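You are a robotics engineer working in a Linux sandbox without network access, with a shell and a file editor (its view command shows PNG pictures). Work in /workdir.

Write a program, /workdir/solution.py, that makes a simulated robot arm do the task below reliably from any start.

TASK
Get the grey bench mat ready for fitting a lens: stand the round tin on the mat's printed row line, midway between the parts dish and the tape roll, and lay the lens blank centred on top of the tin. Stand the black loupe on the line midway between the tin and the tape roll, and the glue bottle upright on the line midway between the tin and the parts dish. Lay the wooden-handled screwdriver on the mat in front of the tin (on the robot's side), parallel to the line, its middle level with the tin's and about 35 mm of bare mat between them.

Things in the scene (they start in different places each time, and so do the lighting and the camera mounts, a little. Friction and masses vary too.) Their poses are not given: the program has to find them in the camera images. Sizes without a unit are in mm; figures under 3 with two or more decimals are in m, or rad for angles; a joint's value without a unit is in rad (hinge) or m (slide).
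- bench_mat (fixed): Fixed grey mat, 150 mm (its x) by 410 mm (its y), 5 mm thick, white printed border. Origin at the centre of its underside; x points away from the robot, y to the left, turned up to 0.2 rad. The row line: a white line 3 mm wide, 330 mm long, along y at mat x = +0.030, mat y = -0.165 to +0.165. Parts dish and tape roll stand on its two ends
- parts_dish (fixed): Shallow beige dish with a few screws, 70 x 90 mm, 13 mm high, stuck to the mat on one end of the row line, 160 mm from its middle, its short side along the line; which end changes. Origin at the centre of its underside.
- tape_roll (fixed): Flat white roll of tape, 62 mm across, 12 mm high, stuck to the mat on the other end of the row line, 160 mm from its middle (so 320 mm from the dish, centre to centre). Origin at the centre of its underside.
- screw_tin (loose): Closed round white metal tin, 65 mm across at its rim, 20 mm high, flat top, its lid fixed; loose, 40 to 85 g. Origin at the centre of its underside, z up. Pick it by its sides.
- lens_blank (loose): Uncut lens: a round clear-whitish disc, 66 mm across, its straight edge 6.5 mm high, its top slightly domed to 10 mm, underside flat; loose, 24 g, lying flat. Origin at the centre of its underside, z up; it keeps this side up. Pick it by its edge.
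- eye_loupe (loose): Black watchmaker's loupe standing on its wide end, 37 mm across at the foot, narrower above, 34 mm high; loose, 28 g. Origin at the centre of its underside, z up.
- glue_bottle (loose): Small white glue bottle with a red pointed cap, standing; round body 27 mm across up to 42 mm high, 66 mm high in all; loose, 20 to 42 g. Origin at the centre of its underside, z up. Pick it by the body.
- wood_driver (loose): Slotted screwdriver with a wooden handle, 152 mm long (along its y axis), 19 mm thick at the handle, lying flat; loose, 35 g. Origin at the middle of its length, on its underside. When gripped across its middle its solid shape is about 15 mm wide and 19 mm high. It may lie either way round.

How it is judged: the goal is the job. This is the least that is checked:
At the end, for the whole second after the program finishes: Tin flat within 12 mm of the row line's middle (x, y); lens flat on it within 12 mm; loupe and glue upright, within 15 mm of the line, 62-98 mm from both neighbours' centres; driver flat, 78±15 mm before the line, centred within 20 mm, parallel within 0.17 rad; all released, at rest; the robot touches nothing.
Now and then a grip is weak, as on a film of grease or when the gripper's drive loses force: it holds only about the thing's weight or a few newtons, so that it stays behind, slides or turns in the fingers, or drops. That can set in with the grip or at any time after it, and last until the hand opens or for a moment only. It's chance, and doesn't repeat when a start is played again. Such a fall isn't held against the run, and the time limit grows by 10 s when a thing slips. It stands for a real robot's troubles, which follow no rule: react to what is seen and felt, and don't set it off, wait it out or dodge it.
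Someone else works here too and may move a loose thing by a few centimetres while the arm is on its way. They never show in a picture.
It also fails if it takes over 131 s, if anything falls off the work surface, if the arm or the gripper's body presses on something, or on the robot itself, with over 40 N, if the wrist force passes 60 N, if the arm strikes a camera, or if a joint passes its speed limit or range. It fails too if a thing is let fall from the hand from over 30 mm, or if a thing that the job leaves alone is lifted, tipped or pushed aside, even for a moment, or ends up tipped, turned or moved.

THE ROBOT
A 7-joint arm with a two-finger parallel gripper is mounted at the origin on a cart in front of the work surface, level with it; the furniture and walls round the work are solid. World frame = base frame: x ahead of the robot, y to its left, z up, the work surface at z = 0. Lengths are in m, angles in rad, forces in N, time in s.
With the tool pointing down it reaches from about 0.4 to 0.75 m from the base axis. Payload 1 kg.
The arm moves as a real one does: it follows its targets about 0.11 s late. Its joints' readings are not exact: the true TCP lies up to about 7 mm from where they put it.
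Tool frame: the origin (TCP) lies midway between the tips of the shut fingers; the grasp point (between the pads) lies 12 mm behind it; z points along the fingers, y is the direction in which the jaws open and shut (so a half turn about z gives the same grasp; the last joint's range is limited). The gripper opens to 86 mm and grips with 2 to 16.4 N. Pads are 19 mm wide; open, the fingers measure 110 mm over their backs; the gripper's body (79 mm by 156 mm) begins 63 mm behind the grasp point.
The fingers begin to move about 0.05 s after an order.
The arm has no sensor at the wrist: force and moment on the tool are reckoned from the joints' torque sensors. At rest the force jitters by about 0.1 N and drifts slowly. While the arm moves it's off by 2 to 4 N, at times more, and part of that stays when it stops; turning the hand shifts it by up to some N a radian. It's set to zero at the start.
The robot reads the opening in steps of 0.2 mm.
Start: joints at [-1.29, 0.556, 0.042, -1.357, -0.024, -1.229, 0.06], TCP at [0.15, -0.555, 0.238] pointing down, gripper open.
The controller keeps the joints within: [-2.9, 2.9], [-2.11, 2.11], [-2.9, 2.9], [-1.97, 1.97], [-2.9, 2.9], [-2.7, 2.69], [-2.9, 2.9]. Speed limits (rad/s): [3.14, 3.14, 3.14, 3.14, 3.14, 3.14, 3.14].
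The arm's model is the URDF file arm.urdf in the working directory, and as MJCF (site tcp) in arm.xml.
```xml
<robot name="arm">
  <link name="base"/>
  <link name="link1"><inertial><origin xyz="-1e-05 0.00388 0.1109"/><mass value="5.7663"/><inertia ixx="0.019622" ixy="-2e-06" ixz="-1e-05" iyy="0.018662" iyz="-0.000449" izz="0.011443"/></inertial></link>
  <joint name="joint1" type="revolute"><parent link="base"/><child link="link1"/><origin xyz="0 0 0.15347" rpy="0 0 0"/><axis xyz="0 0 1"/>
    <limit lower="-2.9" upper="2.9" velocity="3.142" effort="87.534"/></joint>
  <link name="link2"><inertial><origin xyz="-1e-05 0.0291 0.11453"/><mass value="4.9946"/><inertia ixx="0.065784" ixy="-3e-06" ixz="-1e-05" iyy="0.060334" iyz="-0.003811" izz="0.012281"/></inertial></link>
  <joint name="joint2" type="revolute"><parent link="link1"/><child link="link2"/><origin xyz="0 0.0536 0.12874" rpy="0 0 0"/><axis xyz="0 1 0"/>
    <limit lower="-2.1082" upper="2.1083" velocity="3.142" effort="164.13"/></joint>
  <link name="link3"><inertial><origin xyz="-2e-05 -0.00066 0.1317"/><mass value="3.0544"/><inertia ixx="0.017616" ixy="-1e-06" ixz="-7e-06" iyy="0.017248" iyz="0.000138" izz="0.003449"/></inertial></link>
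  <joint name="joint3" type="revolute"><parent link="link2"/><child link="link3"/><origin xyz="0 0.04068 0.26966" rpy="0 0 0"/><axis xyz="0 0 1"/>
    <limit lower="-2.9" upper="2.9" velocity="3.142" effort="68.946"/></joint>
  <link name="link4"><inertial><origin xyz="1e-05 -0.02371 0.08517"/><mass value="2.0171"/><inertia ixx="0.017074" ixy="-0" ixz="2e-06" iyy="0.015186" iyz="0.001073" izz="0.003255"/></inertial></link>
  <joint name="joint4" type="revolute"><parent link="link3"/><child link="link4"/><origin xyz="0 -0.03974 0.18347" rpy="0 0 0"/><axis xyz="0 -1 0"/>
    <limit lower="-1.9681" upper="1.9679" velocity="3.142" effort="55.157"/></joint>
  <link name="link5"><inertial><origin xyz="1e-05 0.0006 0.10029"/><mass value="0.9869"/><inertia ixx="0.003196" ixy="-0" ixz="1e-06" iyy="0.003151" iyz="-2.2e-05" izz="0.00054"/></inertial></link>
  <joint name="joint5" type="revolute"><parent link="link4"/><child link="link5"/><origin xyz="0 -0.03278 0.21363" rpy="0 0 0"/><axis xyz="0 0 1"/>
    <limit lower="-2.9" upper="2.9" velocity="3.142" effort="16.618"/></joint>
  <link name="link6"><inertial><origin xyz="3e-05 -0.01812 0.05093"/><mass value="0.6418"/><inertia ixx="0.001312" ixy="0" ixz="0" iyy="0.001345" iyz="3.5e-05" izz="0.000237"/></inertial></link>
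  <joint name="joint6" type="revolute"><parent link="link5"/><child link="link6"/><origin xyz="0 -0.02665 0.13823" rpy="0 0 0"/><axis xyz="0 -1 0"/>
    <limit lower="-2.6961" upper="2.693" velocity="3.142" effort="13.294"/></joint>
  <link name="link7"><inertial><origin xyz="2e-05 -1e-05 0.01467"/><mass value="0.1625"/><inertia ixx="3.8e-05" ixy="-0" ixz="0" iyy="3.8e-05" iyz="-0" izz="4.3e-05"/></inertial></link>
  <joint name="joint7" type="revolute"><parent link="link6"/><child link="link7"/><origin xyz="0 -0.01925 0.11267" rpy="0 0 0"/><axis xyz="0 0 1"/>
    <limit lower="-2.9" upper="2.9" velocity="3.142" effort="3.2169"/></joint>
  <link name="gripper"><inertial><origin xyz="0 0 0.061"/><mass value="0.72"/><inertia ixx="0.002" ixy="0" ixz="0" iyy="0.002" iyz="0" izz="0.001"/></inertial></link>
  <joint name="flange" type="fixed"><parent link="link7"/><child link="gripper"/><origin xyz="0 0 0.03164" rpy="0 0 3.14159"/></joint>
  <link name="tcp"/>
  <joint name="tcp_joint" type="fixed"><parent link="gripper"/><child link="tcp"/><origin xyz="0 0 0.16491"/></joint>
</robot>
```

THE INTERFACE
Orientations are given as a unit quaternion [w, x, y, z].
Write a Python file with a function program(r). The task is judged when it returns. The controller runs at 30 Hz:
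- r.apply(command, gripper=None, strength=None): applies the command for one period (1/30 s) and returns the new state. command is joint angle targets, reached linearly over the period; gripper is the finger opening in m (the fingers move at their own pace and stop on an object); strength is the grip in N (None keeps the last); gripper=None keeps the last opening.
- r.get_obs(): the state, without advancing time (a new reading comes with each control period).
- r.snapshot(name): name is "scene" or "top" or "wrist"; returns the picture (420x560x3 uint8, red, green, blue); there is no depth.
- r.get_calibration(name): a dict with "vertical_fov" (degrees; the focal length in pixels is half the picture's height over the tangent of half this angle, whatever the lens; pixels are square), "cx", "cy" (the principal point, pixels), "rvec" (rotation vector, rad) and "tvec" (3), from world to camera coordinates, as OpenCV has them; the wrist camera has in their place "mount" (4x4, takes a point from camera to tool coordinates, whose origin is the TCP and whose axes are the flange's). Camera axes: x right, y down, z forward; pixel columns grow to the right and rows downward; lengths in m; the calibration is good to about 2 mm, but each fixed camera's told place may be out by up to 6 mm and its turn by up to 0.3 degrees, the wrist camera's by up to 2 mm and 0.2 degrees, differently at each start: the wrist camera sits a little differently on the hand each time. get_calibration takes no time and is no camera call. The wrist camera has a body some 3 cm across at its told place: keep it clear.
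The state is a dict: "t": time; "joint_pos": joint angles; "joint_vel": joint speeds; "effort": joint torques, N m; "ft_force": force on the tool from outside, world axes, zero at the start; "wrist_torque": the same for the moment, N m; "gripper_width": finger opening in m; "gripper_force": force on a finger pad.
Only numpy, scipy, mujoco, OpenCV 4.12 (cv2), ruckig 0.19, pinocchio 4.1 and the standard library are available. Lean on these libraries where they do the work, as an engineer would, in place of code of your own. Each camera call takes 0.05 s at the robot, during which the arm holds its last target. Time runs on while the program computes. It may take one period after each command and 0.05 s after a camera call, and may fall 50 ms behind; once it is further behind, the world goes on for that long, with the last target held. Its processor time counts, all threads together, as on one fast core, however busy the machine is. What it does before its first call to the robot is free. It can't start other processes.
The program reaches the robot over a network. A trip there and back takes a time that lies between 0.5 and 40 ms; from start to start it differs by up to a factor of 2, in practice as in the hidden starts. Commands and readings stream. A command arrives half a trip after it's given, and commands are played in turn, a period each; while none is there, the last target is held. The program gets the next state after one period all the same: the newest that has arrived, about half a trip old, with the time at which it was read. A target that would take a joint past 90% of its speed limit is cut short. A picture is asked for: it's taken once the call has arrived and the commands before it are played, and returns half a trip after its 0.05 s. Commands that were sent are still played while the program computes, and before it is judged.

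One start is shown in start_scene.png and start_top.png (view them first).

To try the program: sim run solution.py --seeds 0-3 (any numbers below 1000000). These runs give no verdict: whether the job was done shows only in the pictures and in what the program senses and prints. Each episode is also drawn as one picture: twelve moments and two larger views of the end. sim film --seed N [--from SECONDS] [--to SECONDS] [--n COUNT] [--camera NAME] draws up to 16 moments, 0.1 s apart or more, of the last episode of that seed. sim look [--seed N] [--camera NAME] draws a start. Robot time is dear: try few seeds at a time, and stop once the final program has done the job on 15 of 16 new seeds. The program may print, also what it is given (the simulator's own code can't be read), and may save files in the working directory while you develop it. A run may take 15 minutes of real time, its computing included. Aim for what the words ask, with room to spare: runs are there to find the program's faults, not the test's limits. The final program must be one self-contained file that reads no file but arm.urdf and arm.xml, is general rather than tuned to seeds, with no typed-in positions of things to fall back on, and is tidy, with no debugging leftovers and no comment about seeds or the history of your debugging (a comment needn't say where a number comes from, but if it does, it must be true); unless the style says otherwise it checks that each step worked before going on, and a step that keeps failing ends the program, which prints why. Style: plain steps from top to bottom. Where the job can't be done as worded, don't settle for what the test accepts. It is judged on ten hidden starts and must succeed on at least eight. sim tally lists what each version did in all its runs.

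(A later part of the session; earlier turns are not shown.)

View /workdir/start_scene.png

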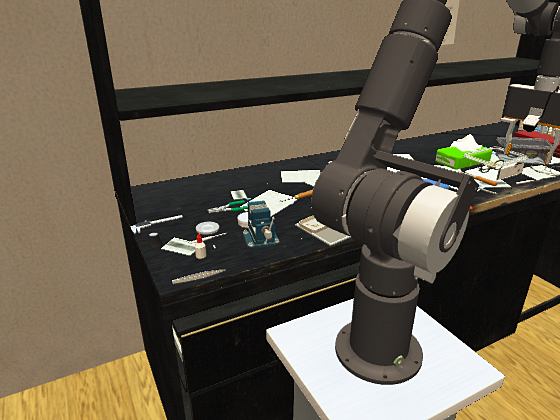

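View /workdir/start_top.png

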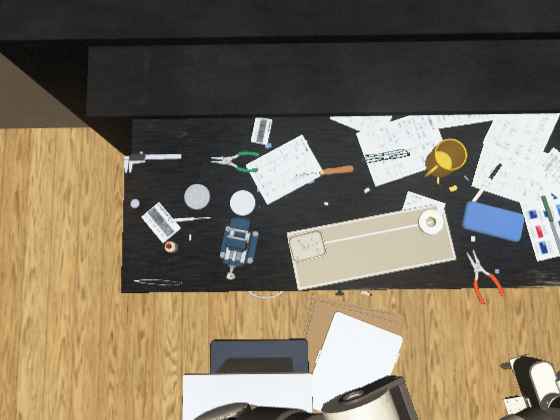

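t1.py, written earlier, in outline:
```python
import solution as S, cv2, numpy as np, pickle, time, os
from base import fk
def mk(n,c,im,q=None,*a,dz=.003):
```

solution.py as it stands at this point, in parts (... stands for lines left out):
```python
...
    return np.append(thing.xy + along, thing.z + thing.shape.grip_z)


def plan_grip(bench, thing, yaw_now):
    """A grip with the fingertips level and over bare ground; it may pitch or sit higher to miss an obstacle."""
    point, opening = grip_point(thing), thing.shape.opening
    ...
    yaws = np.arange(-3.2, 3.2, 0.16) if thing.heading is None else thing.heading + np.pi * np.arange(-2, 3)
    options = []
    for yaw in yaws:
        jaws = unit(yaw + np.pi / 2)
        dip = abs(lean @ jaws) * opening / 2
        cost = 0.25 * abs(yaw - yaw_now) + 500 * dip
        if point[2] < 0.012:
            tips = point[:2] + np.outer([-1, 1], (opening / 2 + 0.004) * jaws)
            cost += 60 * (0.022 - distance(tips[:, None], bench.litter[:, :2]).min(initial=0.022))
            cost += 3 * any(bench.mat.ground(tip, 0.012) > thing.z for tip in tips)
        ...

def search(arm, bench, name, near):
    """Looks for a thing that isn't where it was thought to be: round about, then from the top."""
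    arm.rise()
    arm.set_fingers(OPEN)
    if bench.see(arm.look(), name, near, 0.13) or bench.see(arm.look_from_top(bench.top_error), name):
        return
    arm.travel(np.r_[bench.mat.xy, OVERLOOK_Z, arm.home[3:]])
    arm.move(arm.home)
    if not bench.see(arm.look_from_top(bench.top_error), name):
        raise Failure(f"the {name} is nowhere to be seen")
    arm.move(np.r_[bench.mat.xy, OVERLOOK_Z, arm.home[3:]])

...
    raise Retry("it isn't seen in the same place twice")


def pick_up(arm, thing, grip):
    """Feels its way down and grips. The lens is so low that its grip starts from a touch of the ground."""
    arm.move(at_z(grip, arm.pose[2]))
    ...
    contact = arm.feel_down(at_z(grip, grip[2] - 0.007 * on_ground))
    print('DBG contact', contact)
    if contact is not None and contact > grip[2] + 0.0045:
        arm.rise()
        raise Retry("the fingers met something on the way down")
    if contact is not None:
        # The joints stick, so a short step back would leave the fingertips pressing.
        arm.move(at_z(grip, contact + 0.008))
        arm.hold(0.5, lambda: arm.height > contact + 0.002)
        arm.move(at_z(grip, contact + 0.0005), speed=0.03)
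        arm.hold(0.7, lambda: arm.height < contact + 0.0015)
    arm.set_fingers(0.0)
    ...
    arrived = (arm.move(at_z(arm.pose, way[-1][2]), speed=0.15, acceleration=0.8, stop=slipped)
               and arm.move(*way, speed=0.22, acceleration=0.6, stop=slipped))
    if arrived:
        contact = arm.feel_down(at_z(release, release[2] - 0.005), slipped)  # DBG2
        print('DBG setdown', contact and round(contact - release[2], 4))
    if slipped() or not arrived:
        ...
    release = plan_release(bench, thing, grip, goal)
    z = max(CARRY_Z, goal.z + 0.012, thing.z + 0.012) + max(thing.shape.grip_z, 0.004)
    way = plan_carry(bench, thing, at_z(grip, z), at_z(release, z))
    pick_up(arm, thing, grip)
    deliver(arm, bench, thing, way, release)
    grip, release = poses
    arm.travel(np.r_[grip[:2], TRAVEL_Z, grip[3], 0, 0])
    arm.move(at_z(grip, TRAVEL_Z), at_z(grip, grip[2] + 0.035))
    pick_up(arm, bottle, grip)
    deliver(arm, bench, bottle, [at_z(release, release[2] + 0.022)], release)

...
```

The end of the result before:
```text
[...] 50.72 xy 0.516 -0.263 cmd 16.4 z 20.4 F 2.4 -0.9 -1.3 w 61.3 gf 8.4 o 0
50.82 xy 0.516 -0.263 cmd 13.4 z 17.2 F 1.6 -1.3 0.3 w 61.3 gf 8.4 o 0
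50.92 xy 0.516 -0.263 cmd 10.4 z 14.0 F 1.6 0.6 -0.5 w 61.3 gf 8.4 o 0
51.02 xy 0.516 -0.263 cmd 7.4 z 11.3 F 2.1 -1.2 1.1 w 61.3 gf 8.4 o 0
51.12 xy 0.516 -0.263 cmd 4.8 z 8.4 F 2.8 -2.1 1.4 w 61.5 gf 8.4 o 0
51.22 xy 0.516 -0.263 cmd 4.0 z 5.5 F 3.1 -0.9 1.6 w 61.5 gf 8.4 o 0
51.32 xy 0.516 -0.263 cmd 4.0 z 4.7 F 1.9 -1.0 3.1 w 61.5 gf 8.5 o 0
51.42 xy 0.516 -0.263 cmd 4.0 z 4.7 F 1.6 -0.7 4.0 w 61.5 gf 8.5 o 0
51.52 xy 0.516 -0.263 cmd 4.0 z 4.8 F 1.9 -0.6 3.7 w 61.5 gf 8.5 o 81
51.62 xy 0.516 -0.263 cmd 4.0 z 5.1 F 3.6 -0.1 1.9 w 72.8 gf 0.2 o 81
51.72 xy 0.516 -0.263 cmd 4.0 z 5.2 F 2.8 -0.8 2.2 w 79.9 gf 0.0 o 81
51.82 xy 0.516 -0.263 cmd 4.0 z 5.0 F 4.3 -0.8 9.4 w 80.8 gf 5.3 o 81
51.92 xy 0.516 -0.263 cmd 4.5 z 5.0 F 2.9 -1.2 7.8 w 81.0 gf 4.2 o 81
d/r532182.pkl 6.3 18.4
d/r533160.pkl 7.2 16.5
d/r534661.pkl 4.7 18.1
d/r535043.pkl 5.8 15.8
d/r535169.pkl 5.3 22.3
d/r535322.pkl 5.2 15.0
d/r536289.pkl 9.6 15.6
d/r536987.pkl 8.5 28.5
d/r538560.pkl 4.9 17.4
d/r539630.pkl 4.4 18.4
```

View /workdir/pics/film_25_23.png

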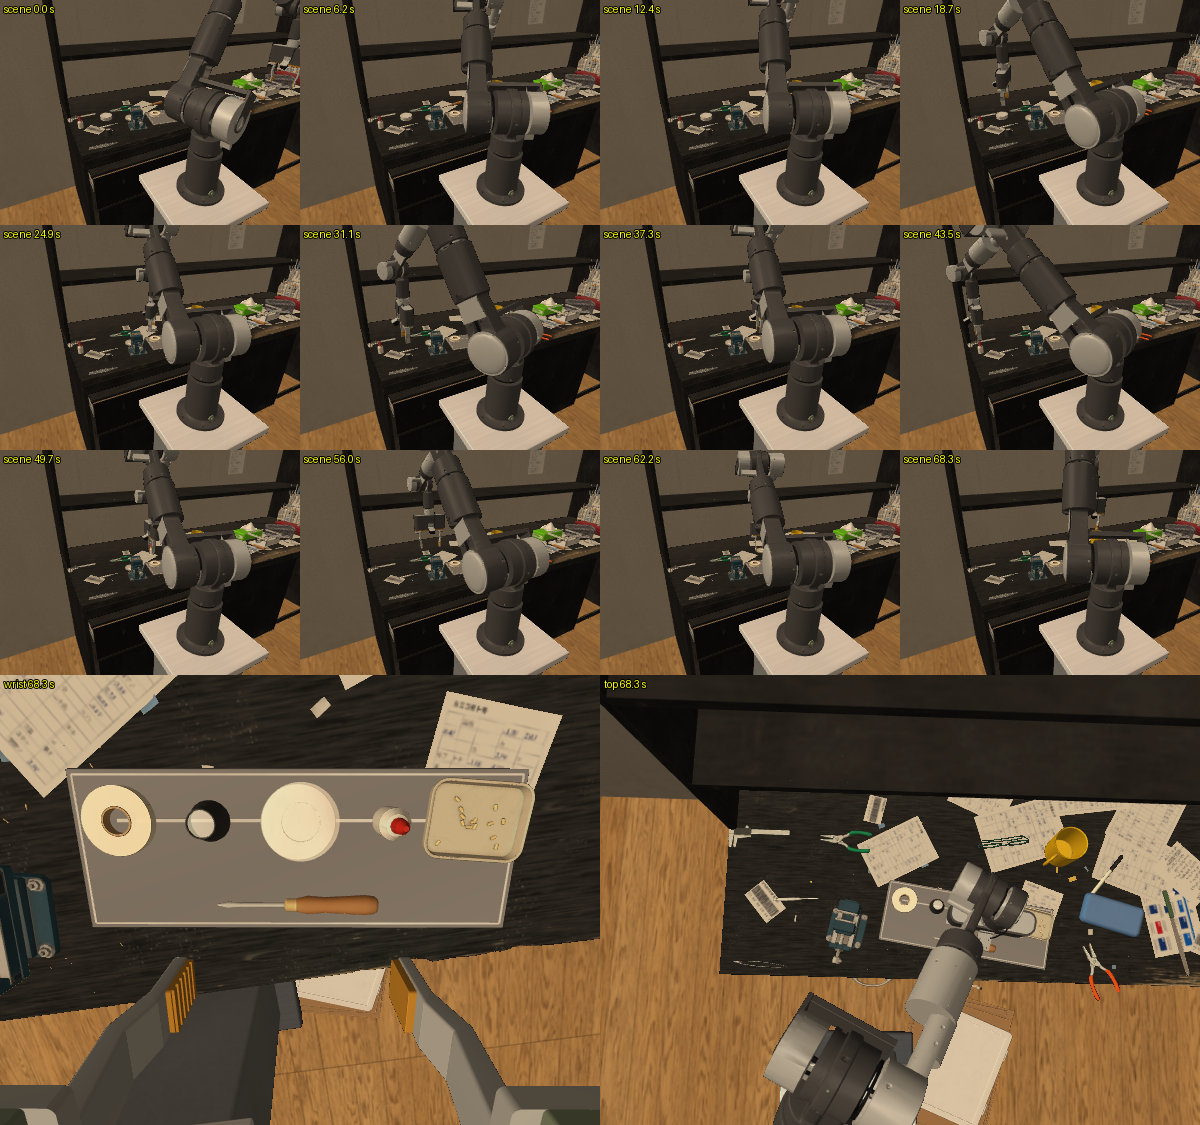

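```bash
cd /workdir; cp solution.py sol_dbg.py; python3 - <<'E'
import re
s=open('solution.py').read()
def rep(a,b):
    global s
    assert s.count(a)==1,(s.count(a),a)
    s=s.replace(a,b)
rep("contact = arm.feel_down(at_z(release, release[2] - 0.005), slipped)  # DBG2","arm.feel_down(at_z(release, release[2] - 0.005), slipped)")
s=''.join(l for l in s.splitlines(True) if 'DBG' not in l)
rep('''        arm.rise()
        raise Retry("the fingers met something on the way down")
''','''        arm.rise()
        view = arm.look()
        for other in list(bench.things.values()):
            if distance(other.xy, thing.xy) < 0.13 and not bench.lens_on_tin():
                bench.see(view, other.name, other.xy)
        bench.litter = np.vstack([bench.litter, [(*tip, 0.004, 0.008) for tip in fingertips(thing, grip[3])]])
        raise Retry("the fingers met something on the way down")
''')
rep("def pick_up(arm, thing, grip):","def pick_up(arm, bench, thing, grip):")
rep("    pick_up(arm, thing, grip)","    pick_up(arm, bench, thing, grip)")
rep("    pick_up(arm, bottle, grip)","    pick_up(arm, bench, bottle, grip)")
rep('''        jaws = unit(yaw + np.pi / 2)
        dip = abs(lean @ jaws) * opening / 2
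''','''        dip = abs(lean @ unit(yaw + np.pi / 2)) * opening / 2
''')
rep("tips = point[:2] + np.outer([-1, 1], (opening / 2 + 0.004) * jaws)","tips = fingertips(thing, yaw)")
rep("def plan_grip(",'''def fingertips(thing, yaw):
    """Where the open fingers come down beside the thing."""
    return grip_point(thing)[:2] + np.outer([-1, 1], (thing.shape.opening / 2 + 0.004) * unit(yaw + np.pi / 2))


def plan_grip(''')
open('solution.py','w').write(s)
E
for s in $(seq 40 119); do f=$(sim look --seed $s --camera top | cut -d' ' -f2); mv $f looks/$s.png; done; rm d/H.pkl; sed -i 's/range(40)/range(120)/' t1.py
cat > t10.py <<'E'
from t1 import *
class A:
    def __init__(s,v):s.v=v
    def look_from_top(s):return s.v
I=[];G=[];N=[];rooms=[]
for i,v in enumerate(tops()):
  im=cv2.resize(v.image,None,fx=2,fy=2)
  def dot(xy,z,c,r=3): cv2.circle(im,tuple((v.project(np.r_[xy,z])*2+.5).round().astype(int)),r,c,-1)
  try:
    b=S.survey(A(v));N.append((abs(b.fixtures[:,1])<.1).sum())
    p=S.Plan(v,S.BENCH_LOW,S.BENCH_HIGH,.01);G.append(np.subtract(*[np.median(p.round_about(b.things[n].xy,.006,.012,.02,.026)) for n in('tin','lens')]))
    if b.things['glue'].heading is not None or any(b.things[n].xy[1]<-.05 for n in ('tin','lens','loupe','glue')) or abs(b.things['driver'].heading+1.57)>.3: print('odd',i)
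    yaw=-1.5
    for n in ['driver']+sorted(("tin", "loupe", "glue"), key=lambda n: S.distance(b.things[n].xy, b.mat.xy))+['lens']:
        c=dict(driver=(0,255,0),glue=(0,255,255),loupe=(255,0,0),tin=(0,0,255),lens=(255,160,0))[n]
        th=b.things[n];g=S.plan_grip(b,th,yaw);go=b.goal(n);rl=S.plan_release(b,th,g,go);yaw=rl[3]
        rooms.append((round(S.clearance(g,S.hand_points(th.shape.opening),b.obstacles(n)),4),i,n,round(g[2],3)))
        dot(th.xy,.02,c,7);dot(go.xy,0,c,6);b.things[n]=go
  except S.Failure as e: print(i,e)
  I.append(cv2.resize(im[250:590,230:950],None,fx=.35,fy=.35,interpolation=cv2.INTER_AREA))
print(np.sort(G)[:8],np.sort(N)[:8],sorted(rooms)[:8])
cv2.imwrite('m.png',np.vstack([np.hstack(I[k:k+8]) for k in range(40,120,8)])[...,::-1])
E
python3 t10.py; cat solution.py
```

View /workdir/m.png

```text
odd 104
[ 8.8647 21.5323 21.7406 22.0699 22.57   22.5785 22.6358 22.701 ] [36 37 37 37 37 37 38 38] [(np.float64(0.0074), 109, 'loupe', np.float64(0.004)), (np.float64(0.0087), 41, 'lens', np.float64(0.001)), (np.float64(0.0101), 18, 'tin', np.float64(0.004)), (np.float64(0.0108), 106, 'tin', np.float64(0.004)), (np.float64(0.0112), 112, 'glue', np.float64(0.016)), (np.float64(0.0114), 79, 'driver', np.float64(0.004)), (np.float64(0.0114), 94, 'driver', np.float64(0.004)), (np.float64(0.0114), 116, 'loupe', np.float64(0.004))]
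"""Lays out the bench mat for fitting a lens.

The top camera finds the mat and the things roughly; the wrist camera measures each
thing just before it is gripped and again after it is released. Things are carried
low and round the obstacles, so that one that slips lands where it can be picked up.

A hand pose is [x, y, z, yaw, lean_x, lean_y]: the TCP, the heading of the tool's x axis
(the camera's side), and the angle and direction in which the wrist leans off the vertical.
"""
from dataclasses import dataclass, replace
from itertools import product

import cv2
import mujoco
import numpy as np
from ruckig import InputParameter, Ruckig, Trajectory
from scipy import ndimage, optimize, sparse
from scipy.interpolate import interp1d
from scipy.sparse.csgraph import dijkstra
from scipy.spatial import KDTree
from scipy.spatial.transform import Rotation

PERIOD = 1 / 30
OPEN = 0.086
GRIP_FORCE = 16.0
TRAVEL_Z = 0.12            # the empty hand clears everything on the bench at this height
OVERLOOK_Z = 0.20          # the wrist camera sees the whole mat from this height
CARRY_Z = 0.033            # underside of a carried thing
WRIST_LENGTH = 0.31        # TCP to joint 6
WRIST_MAX_X = 0.63         # keeps the wrist off the shelf
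WRIST_MIN_RADIUS = 0.462   # keeps the elbow within its range
WRIST_MAX_RADIUS = 0.79
SHOULDER = (0, 0, 0.282)
MAX_TWIST = 2.6            # of the hand against the arm
JOINT_SPEED = 2.2
TOUCH_FORCE = 4.5
KNOCK_FORCE = 30.0
ATTEMPTS = 6
LAST_START = 120.0         # no attempt begins later than this

BENCH_LOW, BENCH_HIGH = np.array([0.37, -0.62]), np.array([0.78, 0.32])
SHELF_X, SHELF_Z = 0.70, (0.295, 0.335)
SIDE_WALL_Y = 0.295
FIXTURE_HEIGHT = 0.10      # the vice and the mug

MAT_HALF = np.array([0.075, 0.205])
MAT_HEIGHT = 0.005
LINE_X, LINE_END = 0.030, 0.160
DRIVER_GAP = 0.035
DRIVER_LENGTH = 0.152
CAP_HEIGHT = 0.051         # middle of the glue bottle's red cap
BODY_PROFILE = ((0, 0.0135), (0.034, 0.0135), (0.042, 0.009))
CAP_PROFILE = ((0.043, 0.0065), (0.054, 0.0058), (0.066, 0.0023))


@dataclass(frozen=True)
class Shape:
    radius: float
    height: float
    grip_z: float          # fingertips above the underside
    grip_width: tuple      # openings that mean a good grip
    opening: float         # opening on the way down to it
    grip_along: float = 0  # lying things: grip point from the middle, along the heading
    length: float = 0      # lying things


SHAPES = {
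    "tin": Shape(0.0325, 0.020, 0.004, (0.058, 0.069), OPEN),
    "lens": Shape(0.033, 0.010, 0.001, (0.060, 0.069), OPEN),
    "loupe": Shape(0.0185, 0.034, 0.004, (0.026, 0.041), 0.062),
    "glue": Shape(0.0135, 0.066, 0.016, (0.022, 0.031), 0.052),
    "driver": Shape(0.0095, 0.019, 0.004, (0.010, 0.023), 0.044, 0.022, DRIVER_LENGTH),
}
LYING_GLUE = Shape(0.0135, 0.027, 0.004, (0.022, 0.031), 0.044, -0.010, 0.066)


@dataclass
class Thing:
    name: str
    xy: np.ndarray
    z: float = 0.0         # underside
    heading: float = None  # lying things: towards the driver's handle or the bottle's cap

    @property
    def shape(self):
        fallen = self.name == "glue" and self.heading is not None
        return LYING_GLUE if fallen else SHAPES[self.name]

    def spine(self):
        """Centres of the circles that cover it, seen from above."""
        if self.heading is None:
            return self.xy[None]
        return self.xy + np.linspace(-0.45, 0.45, 9)[:, None] * self.shape.length * unit(self.heading)


class Failure(Exception):
    """The job can't go on."""


class Retry(Exception):
    """This attempt went wrong; the hand is empty and another can be made."""


def unit(angle):
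    return np.array([np.cos(angle), np.sin(angle)])


def wrap(angle):
    return (angle + np.pi) % (2 * np.pi) - np.pi


def distance(a, b):
    return np.linalg.norm(np.subtract(a, b), axis=-1)


# ---------------------------------------------------------------- seeing

class View:
    """A picture with its camera's pose."""

    def __init__(self, image, calibration, rotation, centre):
        focal = image.shape[0] / 2 / np.tan(np.radians(calibration["vertical_fov"]) / 2)
        intrinsics = np.array([[focal, 0, calibration["cx"]], [0, focal, calibration["cy"]], [0, 0, 1]])
        self.image, self.focal, self.centre = image, focal, centre
        self.matrix = intrinsics @ rotation

    def project(self, points):
        pixels = (points - self.centre) @ self.matrix.T
        return pixels[..., :2] / pixels[..., 2:]

    def at_height(self, xy, z, new_z):
        """Where the line of sight through (xy, z) meets another height."""
        return self.centre[:2] + (xy - self.centre[:2]) * (self.centre[2] - new_z) / (self.centre[2] - z)


class Plan:
    """A view redrawn to scale on the level plane at height z: rows along x, columns along y."""

    def __init__(self, view, low, high, z):
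        self.low, self.z = np.asarray(low), z
        self.step = 0.8 * (view.centre[2] - z) / view.focal
        rows, columns = ((high - self.low) / self.step).astype(int)
        offset = np.append(low, z) - view.centre
        homography = view.matrix @ np.column_stack([[0, self.step, 0], [self.step, 0, 0], offset])
        self.rgb = cv2.warpPerspective(view.image, homography, (columns, rows),
                                       flags=cv2.INTER_CUBIC | cv2.WARP_INVERSE_MAP)
        self.grey = cv2.cvtColor(self.rgb, cv2.COLOR_RGB2GRAY).astype(np.float32)

    def world(self, cells):
        return self.low + np.asarray(cells) * self.step

    def sample(self, layer, xy):
        cells = (xy - self.low) / self.step
        return ndimage.map_coordinates(layer, np.moveaxis(cells, -1, 0), order=1)

    def colour(self, hue, spread, saturation, value):
        """Mask of a colour; hue in degrees."""
        h, s, v = cv2.split(cv2.cvtColor(cv2.GaussianBlur(self.rgb, (0, 0), 0.7), cv2.COLOR_RGB2HSV))
        return (np.abs((2.0 * h - hue + 180) % 360 - 180) < spread) & (s > saturation) & (v > value)

    def blobs(self, mask, min_area):
        """The points of each patch in the mask."""
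        count, labels, stats, _ = cv2.connectedComponentsWithStats(mask.astype(np.uint8))
        return [self.world(np.argwhere(labels == k)) for k in range(1, count)
                if stats[k, cv2.CC_STAT_AREA] * self.step ** 2 > min_area]

    def circles(self, radius, min_score):
        """(score, centre) of circles, best first; the score is the share of the rim that shows."""
        smooth = cv2.GaussianBlur(self.grey, (0, 0), 1.0)
        gx, gy = cv2.Sobel(smooth, cv2.CV_32F, 0, 1), cv2.Sobel(smooth, cv2.CV_32F, 1, 0)
        edges = cv2.Canny(gy.astype(np.int16), gx.astype(np.int16), 8, 16, L2gradient=True) > 0
        angle = 2 * np.arctan2(gy, gx)
        cells = radius / self.step
        blur = max(1.2, 0.001 / self.step)
        half = int(cells + 3 * blur)
        x, y = np.mgrid[-half:half + 1, -half:half + 1]
        ring = np.exp(-0.5 * ((np.hypot(x, y) - cells) / blur) ** 2) / (2 * np.pi * cells)
        score = sum(cv2.filter2D(edges * wave(angle), -1, ring * wave(2 * np.arctan2(y, x)),
                                 borderType=cv2.BORDER_CONSTANT) for wave in (np.cos, np.sin))
        peaks = np.argwhere((score > min_score) & (score == cv2.dilate(score, np.ones((11, 11)))))
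        return sorted(((score[tuple(p)], self.world(p)) for p in peaks), key=lambda c: -c[0])

    def round_about(self, xy, *radii):
        """Grey levels on circles round a point."""
        return self.sample(self.grey, xy + np.multiply.outer(radii, unit(np.arange(32) * np.pi / 16).T))


@dataclass
class Mat:
    xy: np.ndarray
    angle: float
    tape_side: int = 0     # sign of the tape roll's y on the mat

    def world(self, x, y):
        return self.xy + np.multiply.outer(x, unit(self.angle)) + np.multiply.outer(y, unit(self.angle + np.pi / 2))

    def outline(self, inset):
        """Points along the four sides, moved in by inset."""
        (x, y), s, t = MAT_HALF - inset, np.linspace(-0.95, 0.95, 60), np.linspace(-0.9, 0.9, 30)
        return np.vstack([self.world(-x, y * s), self.world(x, y * s), self.world(x * t, -y), self.world(x * t, y)])

    def ground(self, xy, margin=0.0):
        local = np.array([unit(self.angle), unit(self.angle + np.pi / 2)]) @ (xy - self.xy)
        return MAT_HEIGHT if np.all(np.abs(local) < MAT_HALF + margin) else 0.0


def find_mat(view):
    """Searches the bench for a plain rectangle of the mat's size with an edge all round."""
    plan = Plan(view, BENCH_LOW - 0.06, BENCH_HIGH, MAT_HEIGHT)
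    smooth = cv2.GaussianBlur(plan.grey, (0, 0), 1.0)
    slope = np.hypot(cv2.Sobel(smooth, cv2.CV_32F, 1, 0), cv2.Sobel(smooth, cv2.CV_32F, 0, 1))
    edges = np.minimum(slope / 100, 1)
    half = np.array([0.13, 0.23])
    best_score, best = 0.5, None
    for angle in np.arange(-0.24, 0.25, 0.02):
        mat = Mat(half, angle)
        plain = mat.world(*np.mgrid[-0.06:-0.01:8j, -0.19:0.19:40j].reshape(2, -1))
        template = np.zeros((2 * half / plan.step).astype(int), np.float32)
        for points, weight in ((mat.outline(0), 1), (plain, -1)):
            np.add.at(template, tuple(np.rint(points / plan.step).astype(int).T), weight / len(points))
        _, score, _, (column, row) = cv2.minMaxLoc(cv2.matchTemplate(edges, template, cv2.TM_CCORR))
        if score > best_score:
            best_score, best = score, Mat(plan.world((row, column)) + half, angle)
    if best is None:
        raise Failure("the mat isn't in the top camera's picture")
    return best


def measure_mat(view, guess):
    """Fits the mat's edge, border and row line, and tells the tape roll's end by its round rim."""
    plan = Plan(view, guess.xy - [0.15, 0.26], guess.xy + [0.15, 0.26], MAT_HEIGHT)
    along = np.linspace(-0.11, 0.11, 60)

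    def misfit(p, grey, gap):
        mat = Mat(guess.xy + p[:2] / 1000, guess.angle + p[2] / 200)
        inside, outside = (plan.sample(grey, mat.outline(side * gap - p[3] / 1000)) for side in (1, -1))
        before, line, behind = (plan.sample(grey, mat.world(LINE_X + k * 0.004, along)) for k in (-1, 0, 1))
        edge = np.tanh((inside - outside) / 150).clip(0).mean()
        return -edge - 0.3 * np.tanh((line - (before + behind) / 2) / 40).mean()

    p = np.zeros(4)
    for blur in (0.005, 0.002, 0.001):
        grey = cv2.GaussianBlur(plan.grey, (0, 0), blur / plan.step)
        simplex = p + np.vstack([np.zeros(4), np.eye(4) * blur * 1000])
        fit = optimize.minimize(misfit, p, (grey, blur), "Nelder-Mead",
                                options=dict(initial_simplex=simplex, xatol=0.1, fatol=1e-3))
        p = fit.x
    mat = Mat(guess.xy + p[:2] / 1000, guess.angle + p[2] / 200)
    rims = {}
    for side in (-1, 1):
        end = mat.world(LINE_X, side * LINE_END)
        circles = Plan(view, end - 0.05, end + 0.05, MAT_HEIGHT + 0.012).circles
        rims[side] = sum(max((s for s, xy in circles(radius, 0) if distance(xy, end) < 0.008), default=0)
                         for radius in (0.031, 0.013))
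    mat.tape_side = max(rims, key=rims.get)
    return mat


def find_fixtures(view):
    """Upright cylinders (x, y, radius, height) that cover the blue-green vice and the yellow mug."""
    plan = Plan(view, BENCH_LOW, BENCH_HIGH, 0.7 * FIXTURE_HEIGHT)
    cylinders = []
    for mask in (plan.colour(195, 28, 65, 52), plan.colour(46, 10, 150, 70)):
        mask = cv2.morphologyEx(mask.astype(np.uint8), cv2.MORPH_OPEN, np.ones((2, 2)))
        for points in plan.blobs(cv2.morphologyEx(mask, cv2.MORPH_CLOSE, np.ones((11, 11))), 0.0025):
            hull = cv2.convexHull(points.astype(np.float32))
            low, high = points.min(0), points.max(0)
            for x, y in np.mgrid[low[0]:high[0]:0.012, low[1]:high[1]:0.012].reshape(2, -1).T:
                depth = cv2.pointPolygonTest(hull, (x, y), True)
                if depth > 0.002:
                    cylinders.append((x, y, depth, FIXTURE_HEIGHT))
    return np.reshape(cylinders, (-1, 4))


def find_litter(view, things):
    """Low cylinders on the small tools and scraps: narrow bright patches that aren't one of the things."""
    plan = Plan(view, BENCH_LOW, BENCH_HIGH, 0.0)
    value = cv2.morphologyEx(plan.rgb.max(2), cv2.MORPH_CLOSE, np.ones((3, 3)))
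    narrow = cv2.morphologyEx(value, cv2.MORPH_TOPHAT, cv2.getStructuringElement(cv2.MORPH_ELLIPSE, (9, 9))) > 90
    points = np.unique(np.rint(plan.world(np.argwhere(narrow)) / 0.008), axis=0) * 0.008
    for thing in things:
        for xy in thing.spine():
            points = points[distance(points, xy) > thing.shape.radius + 0.008]
    return np.c_[points, np.full((len(points), 2), (0.004, 0.008))]


def best_first(scored, least):
    return [thing for score, thing in sorted(scored, key=lambda pair: -pair[0]) if score > least]


def spot_discs(view, name, low, high, z):
    """The tin or the lens: a plain pale disc. The brightest comes first, as the tin outshines the lens."""
    radius, rim = {"tin": (0.0325, 0.020), "lens": (0.0335, 0.0065)}[name]
    plan = Plan(view, low, high, z + rim)
    found = []
    for score, xy in plan.circles(radius, 0.5):
        inside = plan.round_about(xy, 0.006, 0.012, 0.020, 0.026)
        dim, middle = np.percentile(inside, (8, 50))
        if dim > 0.8 * middle and all(distance(xy, t.xy) > radius for _, t in found):
            found.append((middle, Thing(name, xy, z)))
    return best_first(found, 120)


def spot_stack(view, top):
    """Centres of the tin and of a lens on it, each None if not seen.

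    The lens is told from the bare tin by its wider and higher rim, or by the ring on its dome.
    """
    def best(radius, z):
        circles = Plan(view, top.xy - 0.085, top.xy + 0.085, z).circles(radius, 0.3)
        return next((c for c in circles if distance(c[1], top.xy) < 0.042), (0, None))

    tin, tin_xy = best(0.0325, top.z)
    lens, lens_xy = best(0.033, top.z + 0.0065)
    ring, ring_xy = best(0.016, top.z + 0.0065)
    if ring > 0.8 and (lens_xy is None or distance(ring_xy, lens_xy) > 0.005):
        lens_xy = ring_xy
    stacked = ring > 0.8 or lens > max(0.6, tin - 0.1)
    return tin_xy if tin > 0.75 else None, lens_xy if stacked else None


def spot_loupes(view, name, low, high, z):
    """A small bright disc in a black rim."""
    plan = Plan(view, low, high, z + 0.033)
    found = []
    for score, xy in plan.circles(0.0115, 0.58):
        glass = plan.round_about(xy, 0.002, 0.005, 0.008)
        rim = plan.round_about(xy, 0.013, 0.014, 0.015).min(0)
< truncated lines 331-686 >
....all(np.abs(joints) < self.model.jnt_range[:, 1] - 0.005):
                return joints
            mujoco.mj_comPos(self.model, self.data)
            mujoco.mj_jacSite(self.model, self.data, jacobian[:3], jacobian[3:], 0)
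            joints[free] += np.linalg.solve(jacobian[:, free], error)
        raise Failure(f"the arm can't reach {pose.round(3)}")

    @property
    def height(self):
        return self.forward(self.state["joint_pos"])[0][2]

    @property
    def width(self):
        return self.state["gripper_width"]

    def command(self, pose, joints):
        self.pose, self.joints = pose, joints
        self.state = self.robot.apply(joints, self.opening, GRIP_FORCE)

    def hold(self, seconds, until=lambda: False):
        for _ in range(round(seconds / PERIOD)):
            self.command(self.pose, self.joints)
            if until():
                break

    def settle(self):
        self.hold(0.1)
        self.hold(0.5, lambda: np.abs(self.state["joint_vel"]).max() < 0.02)

    def move(self, *poses, speed=0.4, acceleration=1.2, stop=lambda: False):
        """Runs through the poses with the corners rounded. Returns False if stop() ended it early."""
        corners = np.array([self.pose, *poses])
        lengths = np.r_[0, np.cumsum(distance(np.diff(corners, axis=0) * [1, 1, 1, 0.2, 0.3, 0.3], 0) + 1e-6)]
        marks = np.linspace(0, lengths[-1], int(lengths[-1] / 0.002) + 2)
        path = np.pad(interp1d(lengths, corners, axis=0)(marks), ((24, 24), (0, 0)), "reflect", reflect_type="odd")
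        path = interp1d(marks, ndimage.gaussian_filter1d(path, 6, axis=0)[24:-24], axis=0, fill_value="extrapolate")
        while True:
            timing, trajectory = InputParameter(1), Trajectory(1)
            timing.target_position, timing.max_velocity = [lengths[-1]], [speed]
            timing.max_acceleration, timing.max_jerk = [acceleration], [8 * acceleration]
            Ruckig(1).calculate(timing, trajectory)
            times = np.arange(PERIOD, trajectory.duration + PERIOD, PERIOD)
            steps, joints = path([trajectory.at_time(t)[0][0] for t in times]), [self.joints]
            for pose in steps:
                joints.append(self.inverse(pose, joints[-1]))
            if np.abs(np.diff(joints, axis=0)).max() < JOINT_SPEED * PERIOD:
                break
            speed *= 0.8
        force = self.state["ft_force"]
        for pose, target in zip(steps, joints[1:]):
            self.command(pose, target)
            if stop():
                return False
            if distance(self.state["ft_force"], force) > KNOCK_FORCE:
                self.command(pose, self.state["joint_pos"])
                raise Failure(f"the hand ran into something at {pose[:3].round(3)}")
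        return True

    def rise(self):
        """Takes the empty hand straight up, and out of a steep lean."""
        self.move(at_z(self.pose, max(self.pose[2], TRAVEL_Z)), speed=0.3)
        if distance(self.pose[4:], 0) > 0.4:
            self.move(np.r_[self.pose[:4], needed_lean(self.pose[:2])])

    def travel(self, pose):
        """Takes the empty hand up, over to the pose, and turns it only where the shelf is far."""
        way = [at_z(self.pose, max(self.pose[2], TRAVEL_Z)), pose]
        if abs(pose[3] - self.pose[3]) > 0.4:
            way[1:1] = [np.r_[min(p[0], SHELF_X - 0.12), p[1:]] for p in way]
        self.move(*way)

    def feel_down(self, pose, stop=lambda: False):
        """Moves slowly down to the pose. If it meets something it eases off and returns the height of that."""
        self.settle()
        forces = []

        def touched():
            forces.append(self.state["ft_force"][2])
            return forces[-1] - np.median(forces[:-3] or forces[:1]) > TOUCH_FORCE

        if self.move(pose, speed=0.03, acceleration=0.3, stop=lambda: touched() or stop()):
            self.hold(0.2, touched)
        if not touched():
            return None
        contact = self.height
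        eased = at_z(self.pose, contact + 0.002)
        self.command(eased, self.inverse(eased, self.joints))
        self.hold(0.1)
        return contact

    def set_fingers(self, opening):
        """Opens or shuts the fingers and waits until they have stopped."""
        self.opening = opening
        self.hold(0.15)
        for _ in range(15):
            before = self.width
            self.hold(2 * PERIOD)
            if abs(self.width - before) < 0.0008:
                break

    def look(self):
        self.settle()
        image, calibration = self.robot.snapshot("wrist"), self.robot.get_calibration("wrist")
        self.state = self.robot.get_obs()
        point, turn = self.forward(self.state["joint_pos"])
        mount = np.asarray(calibration["mount"])
        return View(image, calibration, (turn @ mount[:3, :3]).T, point + turn @ (mount[:3, 3] - self.camera_error))

    def look_from_top(self, error=0.0):
        image, calibration = self.robot.snapshot("top"), self.robot.get_calibration("top")
        turn = cv2.Rodrigues(np.asarray(calibration["rvec"]))[0]
        return View(image, calibration, turn, -turn.T @ calibration["tvec"] - error)


# ---------------------------------------------------------------- the steps

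def note(arm, text):
    print(f"{arm.state['t']:.1f} s: {text}")


def survey(arm):
    """Finds the mat, the fixtures and the five loose things with the top camera."""
    view = arm.look_from_top()
    bench = Bench(measure_mat(view, find_mat(view)), find_fixtures(view))
    for name in SPOTTERS:
        if bench.see(view, name) is None:
            raise Failure(f"the {name} isn't in the top camera's picture")
    bench.litter = find_litter(view, bench.things.values())
    bench.litter = bench.litter[[bench.mat.ground(xy) == 0 for xy in bench.litter[:, :2]]]
    return bench


def overlook_mat(arm, bench):
    arm.opening = OPEN
    arm.travel(np.r_[bench.mat.world(-0.02, 0), OVERLOOK_Z, bench.mat.angle, 0, 0])
    return arm.look()


def calibrate(arm, bench):
    """Measures the mat's height with the fingertips, and its place with the wrist camera.

    The camera's mounting error turns with the hand, so two looks a quarter turn apart reveal it.
    """
    views, turns = [overlook_mat(arm, bench)], [rotation(arm.pose)[:2, :2]]
    arm.move(np.r_[bench.mat.world(0, -0.07), OVERLOOK_Z, bench.mat.angle - np.pi / 2, 0, 0])
    views.append(arm.look())
    turns.append(rotation(arm.pose)[:2, :2])

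    arm.move(np.r_[bench.mat.xy, MAT_HEIGHT + 0.013, arm.pose[3:]], speed=0.3)
    contact = arm.feel_down(at_z(arm.pose, MAT_HEIGHT - 0.012))
    if contact is None:
        raise Failure("the fingertips didn't find the mat")
    arm.height_error = contact - MAT_HEIGHT
    arm.pose[2] -= arm.height_error
    for view in views:
        view.centre[2] -= arm.height_error

    mat = measure_mat(views[0], bench.mat)
    if distance(mat.xy, bench.mat.xy) > 0.03 or mat.tape_side != bench.mat.tape_side:
        raise Failure("the two cameras disagree about the mat")
    error = np.linalg.solve(turns[0] - turns[1], mat.xy - measure_mat(views[1], mat).xy)
    if distance(error, 0) < 0.007:
        arm.camera_error[:2] = error
        mat.xy = mat.xy - turns[0] @ error
    bench.correct(mat)


def search(arm, bench, name, near):
    """Looks for a thing that isn't where it was thought to be: round about, then from the top."""
    arm.rise()
    arm.set_fingers(OPEN)
    if bench.see(arm.look(), name, near, 0.13) or bench.see(arm.look_from_top(bench.top_error), name):
        return
    arm.travel(np.r_[bench.mat.xy, OVERLOOK_Z, arm.home[3:]])
    arm.move(arm.home)
    if not bench.see(arm.look_from_top(bench.top_error), name):
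        raise Failure(f"the {name} is nowhere to be seen")
    arm.move(np.r_[bench.mat.xy, OVERLOOK_Z, arm.home[3:]])


def approach(arm, bench, name):
    """Brings the hand to just above the thing, looking again until the thing is where it was aimed at."""
    for _ in range(5):
        if arm.state["t"] > LAST_START:
            raise Failure(f"there is no time left for the {name}")
        thing = bench.things[name]
        grip = plan_grip(bench, thing, arm.pose[3])
        arm.opening = thing.shape.opening
        arm.travel(at_z(grip, TRAVEL_Z))
        for z, tolerance in ((thing.z + thing.shape.height + 0.018, 0.012), (None, 0.006)):
            seen = bench.see(arm.look(), name, thing.xy)
            if seen is None:
                search(arm, bench, name, thing.xy)
                break
            moved, thing = distance(seen.xy, thing.xy) > tolerance or seen.shape != thing.shape, seen
            if moved:
                break
            grip[:2] = grip_point(thing)[:2]
            if thing.heading is not None:
                grip[3] += wrap(2 * (thing.heading - grip[3])) / 2
            if z is None:
                return thing, grip
            arm.move(at_z(grip, z), speed=0.25)
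    raise Retry("it isn't seen in the same place twice")


def pick_up(arm, bench, thing, grip):
    """Feels its way down and grips. The lens is so low that its grip starts from a touch of the ground."""
    arm.move(at_z(grip, arm.pose[2]))
    on_ground = thing.name == "lens" and thing.z <= MAT_HEIGHT
    contact = arm.feel_down(at_z(grip, grip[2] - 0.007 * on_ground))
    if contact is not None and contact > grip[2] + 0.0045:
        arm.rise()
        view = arm.look()
        for other in list(bench.things.values()):
            if distance(other.xy, thing.xy) < 0.13 and not bench.lens_on_tin():
                bench.see(view, other.name, other.xy)
        bench.litter = np.vstack([bench.litter, [(*tip, 0.004, 0.008) for tip in fingertips(thing, grip[3])]])
        raise Retry("the fingers met something on the way down")
    if contact is not None:
        # The joints stick, so a short step back would leave the fingertips pressing.
        arm.move(at_z(grip, contact + 0.008))
        arm.hold(0.5, lambda: arm.height > contact + 0.002)
        arm.move(at_z(grip, contact + 0.0005), speed=0.03)
        arm.hold(0.7, lambda: arm.height < contact + 0.0015)
    arm.set_fingers(0.0)
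    width = arm.width
    if not thing.shape.grip_width[0] < width < thing.shape.grip_width[1]:
        arm.set_fingers(thing.shape.opening)
        arm.rise()
        raise Retry(f"the fingers shut to {1000 * width:.0f} mm")


def deliver(arm, bench, thing, way, release):
    """Lifts the gripped thing, takes it along the way, sets it down and looks where it came to rest."""
    held = arm.width

    def slipped():
        return abs(arm.width - held) > 0.003

    arrived = (arm.move(at_z(arm.pose, way[-1][2]), speed=0.15, acceleration=0.8, stop=slipped)
               and arm.move(*way, speed=0.22, acceleration=0.6, stop=slipped))
    if arrived:
        arm.feel_down(at_z(release, release[2] - 0.005), slipped)
    if slipped() or not arrived:
        note(arm, f"the {thing.name} slipped")
        arm.hold(0.5, lambda: arm.width < 0.003)
        if arm.width > 0.003:
            arm.feel_down(at_z(arm.pose, bench.mat.ground(arm.pose[:2]) + thing.shape.grip_z))
    arm.set_fingers(release_opening(thing))
    near = arm.pose[:2].copy()
    arm.rise()
    arm.set_fingers(OPEN)
    if not bench.see(arm.look(), thing.name, near):
        search(arm, bench, thing.name, near)


def carry(arm, bench, thing, grip, goal):
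    release = plan_release(bench, thing, grip, goal)
    z = max(CARRY_Z, goal.z + 0.012, thing.z + 0.012) + max(thing.shape.grip_z, 0.004)
    way = plan_carry(bench, thing, at_z(grip, z), at_z(release, z))
    pick_up(arm, bench, thing, grip)
    deliver(arm, bench, thing, way, release)


def right_bottle(arm, bench, bottle, grip):
    """Stands the fallen bottle up or, if there is no room for that, lays it where there is."""
    poses = plan_righting(bench, bottle, 0.006)
    if poses is None:
        carry(arm, bench, bottle, grip, find_righting_place(bench, bottle))
        return
    grip, release = poses
    arm.travel(np.r_[grip[:2], TRAVEL_Z, grip[3], 0, 0])
    arm.move(at_z(grip, TRAVEL_Z), at_z(grip, grip[2] + 0.035))
    pick_up(arm, bench, bottle, grip)
    deliver(arm, bench, bottle, [at_z(release, release[2] + 0.022)], release)


def put_in_place(arm, bench, name):
    for _ in range(ATTEMPTS):
        try:
            thing, grip = approach(arm, bench, name)
            if bench.in_place(name):
                arm.rise()
            elif thing.shape is LYING_GLUE:
                note(arm, "the glue bottle has fallen over")
                right_bottle(arm, bench, thing, grip)
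            else:
                carry(arm, bench, thing, grip, bench.goal(name))
        except Retry as reason:
            note(arm, f"the {name} needs another try: {reason}")
            continue
        miss = distance(bench.things[name].xy, bench.goal(name).xy)
        note(arm, f"the {name} is {1000 * miss:.1f} mm from its place")
        if bench.in_place(name) or (name == "lens" and not bench.in_place("tin", 0.008)):
            return
    raise Failure(f"the {name} isn't in place after {ATTEMPTS} attempts")


def put_lens_aside(arm, bench):
    """Frees the tin by laying the lens on a bare corner of the mat."""
    corner = Thing("lens", bench.mat.world(-0.04, -0.15), MAT_HEIGHT)
    for _ in range(ATTEMPTS):
        try:
            carry(arm, bench, *approach(arm, bench, "lens"), corner)
        except Retry as reason:
            note(arm, f"the lens needs another try: {reason}")
        if not bench.lens_on_tin():
            return
    raise Failure("the lens won't come off the tin")


def misplaced(arm, bench):
    """Looks over the whole mat and names the things that aren't where they belong."""
    view = overlook_mat(arm, bench)
    wrong = [name for name in ("driver", "loupe", "glue", "lens")
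             if not (bench.see(view, name, bench.things[name].xy) and bench.in_place(name, 0.008))]
    if not bench.in_place("tin", 0.008):
        wrong = [name for name in wrong if name != "lens"] + ["tin", "lens"]
    return wrong


def program(r):
    arm = Arm(r)
    try:
        bench = survey(arm)
        calibrate(arm, bench)

        put_in_place(arm, bench, "driver")
        # Nearest first, so that none of them stands in the way of the next.
        for name in sorted(("tin", "loupe", "glue"), key=lambda n: distance(bench.things[n].xy, bench.mat.xy)):
            put_in_place(arm, bench, name)
        put_in_place(arm, bench, "lens")

        for _ in range(3):
            wrong = misplaced(arm, bench)
            if not wrong:
                note(arm, "the mat is ready")
                return
            for name in wrong:
                if name == "tin" and bench.lens_on_tin():
                    put_lens_aside(arm, bench)
                put_in_place(arm, bench, name)
        raise Failure(f"the last look keeps doubting the {' and the '.join(wrong)}")
    except Failure as reason:
        note(arm, f"stopped: {reason}")
```

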